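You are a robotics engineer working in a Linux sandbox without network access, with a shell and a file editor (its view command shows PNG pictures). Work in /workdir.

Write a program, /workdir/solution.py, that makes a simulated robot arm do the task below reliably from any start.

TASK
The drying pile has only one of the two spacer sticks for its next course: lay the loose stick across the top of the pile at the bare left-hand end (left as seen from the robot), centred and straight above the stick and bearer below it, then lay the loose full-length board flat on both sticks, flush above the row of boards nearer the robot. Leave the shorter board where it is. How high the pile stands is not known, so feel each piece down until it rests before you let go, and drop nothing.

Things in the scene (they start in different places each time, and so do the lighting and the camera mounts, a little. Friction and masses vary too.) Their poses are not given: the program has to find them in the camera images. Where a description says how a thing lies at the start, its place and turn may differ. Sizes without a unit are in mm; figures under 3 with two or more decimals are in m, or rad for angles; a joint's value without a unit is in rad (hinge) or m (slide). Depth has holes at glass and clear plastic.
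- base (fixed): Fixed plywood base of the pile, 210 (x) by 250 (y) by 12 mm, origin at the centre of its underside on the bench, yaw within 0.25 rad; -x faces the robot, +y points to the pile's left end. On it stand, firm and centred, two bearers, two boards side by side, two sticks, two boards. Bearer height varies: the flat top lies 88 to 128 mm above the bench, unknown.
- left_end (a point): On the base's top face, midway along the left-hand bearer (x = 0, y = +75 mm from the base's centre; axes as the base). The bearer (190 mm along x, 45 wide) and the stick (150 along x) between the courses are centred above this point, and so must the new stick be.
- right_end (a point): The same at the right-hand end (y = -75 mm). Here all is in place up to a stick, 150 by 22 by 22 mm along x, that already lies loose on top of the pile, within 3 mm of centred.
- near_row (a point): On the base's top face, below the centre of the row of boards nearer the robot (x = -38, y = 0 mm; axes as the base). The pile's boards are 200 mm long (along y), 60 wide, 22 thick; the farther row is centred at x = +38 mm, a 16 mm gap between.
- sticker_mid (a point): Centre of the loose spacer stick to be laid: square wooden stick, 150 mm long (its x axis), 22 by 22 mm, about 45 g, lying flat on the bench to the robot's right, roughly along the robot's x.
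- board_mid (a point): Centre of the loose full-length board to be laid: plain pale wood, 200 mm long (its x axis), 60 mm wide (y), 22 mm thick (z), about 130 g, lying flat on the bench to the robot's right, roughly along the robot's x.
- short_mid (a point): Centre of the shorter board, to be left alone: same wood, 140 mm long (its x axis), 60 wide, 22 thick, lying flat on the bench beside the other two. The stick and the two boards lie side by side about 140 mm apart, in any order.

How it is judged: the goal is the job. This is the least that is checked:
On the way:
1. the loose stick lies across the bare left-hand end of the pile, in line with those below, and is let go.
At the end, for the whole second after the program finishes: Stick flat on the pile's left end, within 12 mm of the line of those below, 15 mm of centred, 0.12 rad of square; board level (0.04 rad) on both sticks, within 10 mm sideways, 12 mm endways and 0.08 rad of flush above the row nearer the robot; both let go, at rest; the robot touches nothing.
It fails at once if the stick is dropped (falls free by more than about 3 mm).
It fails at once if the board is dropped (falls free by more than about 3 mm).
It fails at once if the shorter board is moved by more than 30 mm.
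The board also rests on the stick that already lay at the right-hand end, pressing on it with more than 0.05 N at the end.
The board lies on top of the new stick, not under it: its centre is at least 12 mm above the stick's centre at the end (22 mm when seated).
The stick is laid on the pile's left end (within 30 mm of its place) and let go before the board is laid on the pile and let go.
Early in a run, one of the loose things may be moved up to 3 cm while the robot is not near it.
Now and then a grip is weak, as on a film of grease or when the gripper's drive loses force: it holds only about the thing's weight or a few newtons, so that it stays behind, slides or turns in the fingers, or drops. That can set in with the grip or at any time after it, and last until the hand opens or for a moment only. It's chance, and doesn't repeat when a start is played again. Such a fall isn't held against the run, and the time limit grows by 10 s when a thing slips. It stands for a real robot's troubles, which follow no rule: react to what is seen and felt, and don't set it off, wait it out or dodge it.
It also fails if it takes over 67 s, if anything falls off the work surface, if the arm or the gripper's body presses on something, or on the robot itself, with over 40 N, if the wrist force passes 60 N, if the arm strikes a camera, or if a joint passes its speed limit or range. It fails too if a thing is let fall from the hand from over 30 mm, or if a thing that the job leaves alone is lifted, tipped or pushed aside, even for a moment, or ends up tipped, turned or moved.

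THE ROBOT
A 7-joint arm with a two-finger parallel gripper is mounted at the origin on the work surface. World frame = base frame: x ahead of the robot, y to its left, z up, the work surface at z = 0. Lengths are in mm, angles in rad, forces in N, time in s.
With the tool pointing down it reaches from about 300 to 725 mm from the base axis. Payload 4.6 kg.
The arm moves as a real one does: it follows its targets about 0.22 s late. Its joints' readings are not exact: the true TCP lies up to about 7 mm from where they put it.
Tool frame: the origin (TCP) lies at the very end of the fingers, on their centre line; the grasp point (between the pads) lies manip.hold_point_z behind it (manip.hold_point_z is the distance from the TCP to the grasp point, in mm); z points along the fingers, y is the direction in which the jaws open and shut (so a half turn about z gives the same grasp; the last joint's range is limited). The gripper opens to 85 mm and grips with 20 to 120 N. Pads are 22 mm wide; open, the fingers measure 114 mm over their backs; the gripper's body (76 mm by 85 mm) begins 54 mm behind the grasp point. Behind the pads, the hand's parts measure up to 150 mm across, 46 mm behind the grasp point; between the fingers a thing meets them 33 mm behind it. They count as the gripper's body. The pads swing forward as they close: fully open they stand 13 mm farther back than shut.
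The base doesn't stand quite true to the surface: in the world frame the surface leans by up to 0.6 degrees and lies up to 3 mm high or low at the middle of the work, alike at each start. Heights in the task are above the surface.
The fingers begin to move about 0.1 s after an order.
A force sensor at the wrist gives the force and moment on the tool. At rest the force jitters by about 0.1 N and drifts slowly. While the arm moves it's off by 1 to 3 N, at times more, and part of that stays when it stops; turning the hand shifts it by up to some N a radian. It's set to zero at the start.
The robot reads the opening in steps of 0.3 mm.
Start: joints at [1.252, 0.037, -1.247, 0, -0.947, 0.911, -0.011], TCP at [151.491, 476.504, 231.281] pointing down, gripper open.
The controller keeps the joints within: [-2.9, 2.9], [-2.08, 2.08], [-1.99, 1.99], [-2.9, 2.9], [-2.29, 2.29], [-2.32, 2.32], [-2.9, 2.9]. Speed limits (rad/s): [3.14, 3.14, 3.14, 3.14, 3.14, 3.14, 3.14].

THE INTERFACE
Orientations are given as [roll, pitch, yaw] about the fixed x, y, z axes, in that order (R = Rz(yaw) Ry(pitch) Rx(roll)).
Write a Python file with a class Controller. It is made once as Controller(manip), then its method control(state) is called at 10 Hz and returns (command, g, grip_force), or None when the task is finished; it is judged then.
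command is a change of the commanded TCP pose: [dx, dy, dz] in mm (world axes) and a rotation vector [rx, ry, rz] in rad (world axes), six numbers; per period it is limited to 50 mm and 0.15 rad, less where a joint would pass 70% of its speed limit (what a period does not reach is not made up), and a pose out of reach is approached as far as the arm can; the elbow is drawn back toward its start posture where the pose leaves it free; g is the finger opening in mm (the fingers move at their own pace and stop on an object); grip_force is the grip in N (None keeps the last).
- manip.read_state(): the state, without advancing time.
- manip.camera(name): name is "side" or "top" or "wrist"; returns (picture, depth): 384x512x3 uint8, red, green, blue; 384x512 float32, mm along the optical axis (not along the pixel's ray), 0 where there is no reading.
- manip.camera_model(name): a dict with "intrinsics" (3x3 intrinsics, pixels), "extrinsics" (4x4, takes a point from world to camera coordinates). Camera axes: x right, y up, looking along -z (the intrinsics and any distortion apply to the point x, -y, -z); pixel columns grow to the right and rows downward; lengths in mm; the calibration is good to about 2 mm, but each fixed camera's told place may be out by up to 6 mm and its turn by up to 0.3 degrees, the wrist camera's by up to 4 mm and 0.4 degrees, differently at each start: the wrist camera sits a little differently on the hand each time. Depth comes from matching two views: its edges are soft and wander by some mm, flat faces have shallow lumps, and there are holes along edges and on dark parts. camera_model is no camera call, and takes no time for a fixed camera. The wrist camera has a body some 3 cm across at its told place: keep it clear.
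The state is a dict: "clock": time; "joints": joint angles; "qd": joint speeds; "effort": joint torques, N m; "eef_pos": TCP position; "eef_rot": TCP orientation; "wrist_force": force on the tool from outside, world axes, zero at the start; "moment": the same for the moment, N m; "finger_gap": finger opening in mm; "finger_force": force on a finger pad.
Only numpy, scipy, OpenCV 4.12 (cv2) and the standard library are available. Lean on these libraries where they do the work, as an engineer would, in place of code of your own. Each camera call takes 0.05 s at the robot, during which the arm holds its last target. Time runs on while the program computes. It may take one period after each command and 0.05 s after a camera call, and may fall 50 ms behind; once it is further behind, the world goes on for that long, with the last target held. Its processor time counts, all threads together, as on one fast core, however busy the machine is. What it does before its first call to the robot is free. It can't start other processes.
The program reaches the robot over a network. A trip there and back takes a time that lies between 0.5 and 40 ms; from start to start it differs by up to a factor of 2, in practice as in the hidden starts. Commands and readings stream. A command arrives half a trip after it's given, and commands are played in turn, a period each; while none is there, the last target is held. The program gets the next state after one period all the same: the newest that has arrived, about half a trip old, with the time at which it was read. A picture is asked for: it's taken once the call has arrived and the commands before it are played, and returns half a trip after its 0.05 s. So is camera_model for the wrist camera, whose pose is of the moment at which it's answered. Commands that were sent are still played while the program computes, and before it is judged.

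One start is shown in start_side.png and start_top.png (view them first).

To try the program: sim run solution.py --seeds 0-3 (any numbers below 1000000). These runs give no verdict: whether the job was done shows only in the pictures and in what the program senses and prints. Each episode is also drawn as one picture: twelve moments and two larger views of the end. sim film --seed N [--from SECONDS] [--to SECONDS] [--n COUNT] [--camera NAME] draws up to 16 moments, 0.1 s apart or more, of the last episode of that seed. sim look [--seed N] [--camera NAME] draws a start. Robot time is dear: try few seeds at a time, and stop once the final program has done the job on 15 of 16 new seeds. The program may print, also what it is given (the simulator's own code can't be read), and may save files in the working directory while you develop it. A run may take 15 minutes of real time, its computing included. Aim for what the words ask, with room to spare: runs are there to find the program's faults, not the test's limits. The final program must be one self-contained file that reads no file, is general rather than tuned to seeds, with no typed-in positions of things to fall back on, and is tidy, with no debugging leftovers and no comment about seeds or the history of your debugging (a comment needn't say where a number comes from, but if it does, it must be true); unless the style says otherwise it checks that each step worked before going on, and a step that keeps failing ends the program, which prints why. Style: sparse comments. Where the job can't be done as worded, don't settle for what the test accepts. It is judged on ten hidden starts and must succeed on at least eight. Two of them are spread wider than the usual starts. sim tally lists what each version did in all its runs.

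View /workdir/start_side.png

View /workdir/start_top.png

```bash
cd /workdir; ls -la; sim --help; sim run --help; sim look --help; sim film --help; nproc; python3 -V
```

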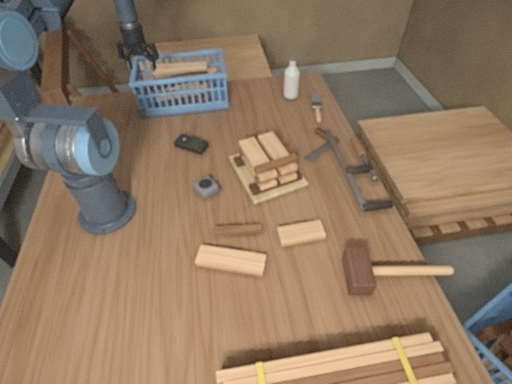

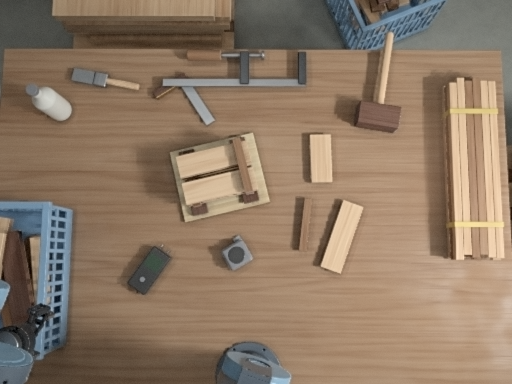

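```text
total 548
drwxr-xr-x  3 agent agent   4096 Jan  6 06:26 .
drwxr-xr-x 23 root  root    4096 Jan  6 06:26 ..
drwxr-xr-x  2 agent agent   4096 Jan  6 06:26 pics
-rw-r--r--  1 agent agent 289206 Jan  1  1970 start_side.png
-rw-r--r--  1 agent agent 254326 Jan  1  1970 start_top.png
usage: sim [-h] {run,look,film,tally} ...

positional arguments:
  {run,look,film,tally}

options:
  -h, --help            show this help message and exit
usage: sim run [-h] [--seeds SEEDS] [--film] program

positional arguments:
  program

options:
  -h, --help     show this help message and exit
  --seeds SEEDS
  --film
usage: sim look [-h] [--seed SEED] [--camera CAMERA]

options:
  -h, --help       show this help message and exit
  --seed SEED
  --camera CAMERA
usage: sim film [-h] [--seed SEED] [--from START] [--to STOP] [--n N]
                [--camera CAMERA]

options:
  -h, --help       show this help message and exit
  --seed SEED
  --from START
  --to STOP
  --n N
  --camera CAMERA
4
Python 3.13.15
```

```bash
cd /workdir; mkdir -p data; for s in 1 2 3; do sim look --seed $s --camera top; done; sim look --seed 1 --camera wrist; ls pics; sim tally
cat > cap.py <<'E'
import numpy as np, pickle, time
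class Controller:
    def __init__(s, manip):
        s.m=manip
        print([a for a in dir(manip) if not a.startswith('_')], manip.hold_point_z)
        d={}
        for n in ('top','side','wrist'):
            d[n]=(manip.camera(n),manip.camera_model(n))
            print(n,d[n][1])
        d['st']=manip.read_state(); print(d['st'])
        pickle.dump(d,open('/workdir/data/cap_%d.pkl'%int(time.time()*1000),'wb'))
    def control(s,st): return None
E
sim run cap.py --seeds 0-1; ls data pics
```

```text
picture: /workdir/pics/look_1.png
picture: /workdir/pics/look_2.png
picture: /workdir/pics/look_3.png
picture: /workdir/pics/look_4.png
look_1.png
look_2.png
look_3.png
look_4.png
no runs yet
seed 0: ran (1.47 s)
  peaks (forces smoothed over 0.04 s; joint_speed as a share of its limit): {'wrist_N': 0.04, 'joint_speed': 0.0}
  printed:
    ['Unreachable', 'camera', 'camera_model', 'hold_point_z', 'read_state'] 18.700000000000003
    top {'intrinsics': array([[495.81110734,   0.        , 262.57908148],
           [  0.        , 495.81110734, 194.3959704 ],
           [  0.        ,   0.        ,   1.        ]]), 'extrinsics': array([[-7.32805223e-03, -9.99971365e-01,  1.88928476e-03,
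            -3.54989354e+01],
           [ 9.93130050e-01, -7.05723717e-03,  1.16802821e-01,
            -5.06874301e+02],
           [-1.16786143e-01,  2.73224264e-03,  9.93153327e-01,
            -1.37475506e+03],
           [ 0.00000000e+00,  0.00000000e+00,  0.00000000e+00,
             1.00000000e+00]])}
    side {'intrinsics': array([[342.10552796,   0.        , 257.31782807],
           [  0.        , 342.10552796, 188.00684246],
           [  0.        ,   0.        ,   1.        ]]), 'extrinsics': array([[ 9.89190047e-01, -1.46635620e-01,  1.02225987e-03,
            -5.06417400e+02],
           [ 1.08266460e-01,  7.35021602e-01,  6.69344170e-01,
            -5.29342218e+01],
           [-9.89010806e-02, -6.61997914e-01,  7.42951773e-01,
            -1.14051541e+03],
           [ 0.00000000e+00,  0.00000000e+00,  0.00000000e+00,
             1.00000000e+00]])}
    wrist {'intrinsics': array([[281.65146406,   0.        , 254.05563663],
           [  0.        , 281.65146406, 193.58174718],
           [  0.        ,   0.        ,   1.        ]]), 'extrinsics': array([[ 9.52998853e-01, -3.02973351e-01, -5.78588548e-04,
            -1.78625864e+01],
           [ 2.89700328e-01,  9.11804466e-01, -2.91009167e-01,
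            -4.41163721e+02],
           [ 8.86955822e-02,  2.77163785e-01,  9.56720090e-01,
            -5.25607349e+02],
           [ 0.00000000e+00,  0.00000000e+00,  0.00000000e+00,
             1.00000000e+00]])}
    {'clock': 0.1667, 'joints': array([ 1.25170040e+00,  3.71917128e-02, -1.24695194e+00,  6.03226166e-05,
           -9.47188219e-01,  9.10696625e-01, -1.13011134e-02]), 'qd': array([-0.00011223, -0.00149264, -0.00048757, -0.00075342,  0.00067187,
           -0.00040571,  0.00049371]), 'effort': array([-2.09661274e-01, -5.06388982e+01,  5.26265586e+01, -3.10357089e+00,
            7.31729122e+00,  5.85142471e-02, -2.26492093e-02]), 'eef_pos': array([151.4282186 , 476.40485352, 231.13839872]), 'eef_rot': array([-3.14152989e+00,  4.35157804e-04,  1.26298470e+00]), 'wrist_force': array([0.13642909, 0.03301876, 0.0206895 ]), 'moment': array([-0.01028264,  0.00776461,  0.00714724]), 'finger_force': 0.0, 'finger_gap': 85.43999999999998}
seed 1: ran (1.47 s)
  peaks (forces smoothed over 0.04 s; joint_speed as a share of its limit): {'wrist_N': 0.04, 'joint_speed': 0.0}
  printed:
    ['Unreachable', 'camera', 'camera_model', 'hold_point_z', 'read_state'] 18.700000000000003
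    top {'intrinsics': array([[495.81110734,   0.        , 262.57908148],
           [  0.        , 495.81110734, 194.3959704 ],
           [  0.        ,   0.        ,   1.        ]]), 'extrinsics': array([[-2.00517381e-02, -9.99793043e-01, -3.43494685e-03,
            -1.32420663e+01],
           [ 9.92064271e-01, -2.03230217e-02,  1.24078430e-01,
            -5.02469668e+02],
           [-1.24122559e-01, -9.19699876e-04,  9.92266468e-01,
            -1.39422231e+03],
           [ 0.00000000e+00,  0.00000000e+00,  0.00000000e+00,
             1.00000000e+00]])}
    side {'intrinsics': array([[342.10552796,   0.        , 257.31782807],
           [  0.        , 342.10552796, 188.00684246],
           [  0.        ,   0.        ,   1.        ]]), 'extrinsics': array([[ 9.84770380e-01, -1.72326667e-01, -2.30395131e-02,
            -5.00558473e+02],
           [ 1.44381454e-01,  7.36761484e-01,  6.60557727e-01,
            -7.80520127e+01],
           [-9.68570859e-02, -6.53824162e-01,  7.50421661e-01,
            -1.14293447e+03],
           [ 0.00000000e+00,  0.00000000e+00,  0.00000000e+00,
             1.00000000e+00]])}
    wrist {'intrinsics': array([[281.65146406,   0.        , 254.05563663],
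           [  0.        , 281.65146406, 193.58174718],
           [  0.        ,   0.        ,   1.        ]]), 'extrinsics': array([[ 9.52998853e-01, -3.02973351e-01, -5.78588548e-04,
            -1.78657357e+01],
           [ 2.89700328e-01,  9.11804466e-01, -2.91009167e-01,
            -4.41163780e+02],
           [ 8.86955822e-02,  2.77163785e-01,  9.56720090e-01,
            -5.25605807e+02],
           [ 0.00000000e+00,  0.00000000e+00,  0.00000000e+00,
             1.00000000e+00]])}
    {'clock': 0.1667, 'joints': array([ 1.25169730e+00,  3.71876606e-02, -1.24695724e+00,  6.50212668e-05,
           -9.47194403e-01,  9.10701588e-01, -1.13034671e-02]), 'qd': array([-7.63534034e-04,  1.17486283e-03, -1.18088149e-03, -7.66774899e-04,
            7.32650668e-05,  3.56074963e-05,  5.75485980e-05]), 'effort': array([-2.17097925e-01, -5.06746732e+01,  5.26324852e+01, -3.15316781e+00,
            7.38582063e+00,  2.10554521e-02,  2.02507951e-02]), 'eef_pos': array([151.42568513, 476.39921214, 231.13711675]), 'eef_rot': array([-3.14152524e+00,  4.47505192e-04,  1.26298528e+00]), 'wrist_force': array([-0.01615753,  0.18659692, -0.06470349]), 'moment': array([-0.0031104 , -0.00897544, -0.00563241]), 'finger_force': 0.0, 'finger_gap': 85.43999999999998}
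2 run
data:
cap_1799216813473.pkl
cap_1799216814707.pkl

pics:
look_1.png
look_2.png
look_3.png
look_4.png
```

```bash
cd /workdir; for s in 4 5 6; do sim look --seed $s --camera top; done; python3 -c "
import cv2,numpy as np
im=[cv2.imread('pics/look_%d.png'%i) for i in (1,2,3,5,6,7)]
print([i.shape for i in im])
cv2.imwrite('data/m.png',np.vstack([np.hstack(im[:3]),np.hstack(im[3:])]))
"; python3 -c "import matplotlib; print(matplotlib.__version__)"
```

View /workdir/data/m.png

View /workdir/pics/look_4.png

```text
picture: /workdir/pics/look_5.png
picture: /workdir/pics/look_6.png
picture: /workdir/pics/look_7.png
[(384, 512, 3), (384, 512, 3), (384, 512, 3), (384, 512, 3), (384, 512, 3), (384, 512, 3)]
Traceback (most recent call last):
  File "<string>", line 1, in <module>
    import matplotlib; print(matplotlib.__version__)
    ^^^^^^^^^^^^^^^^^
ModuleNotFoundError: No module named 'matplotlib'
```

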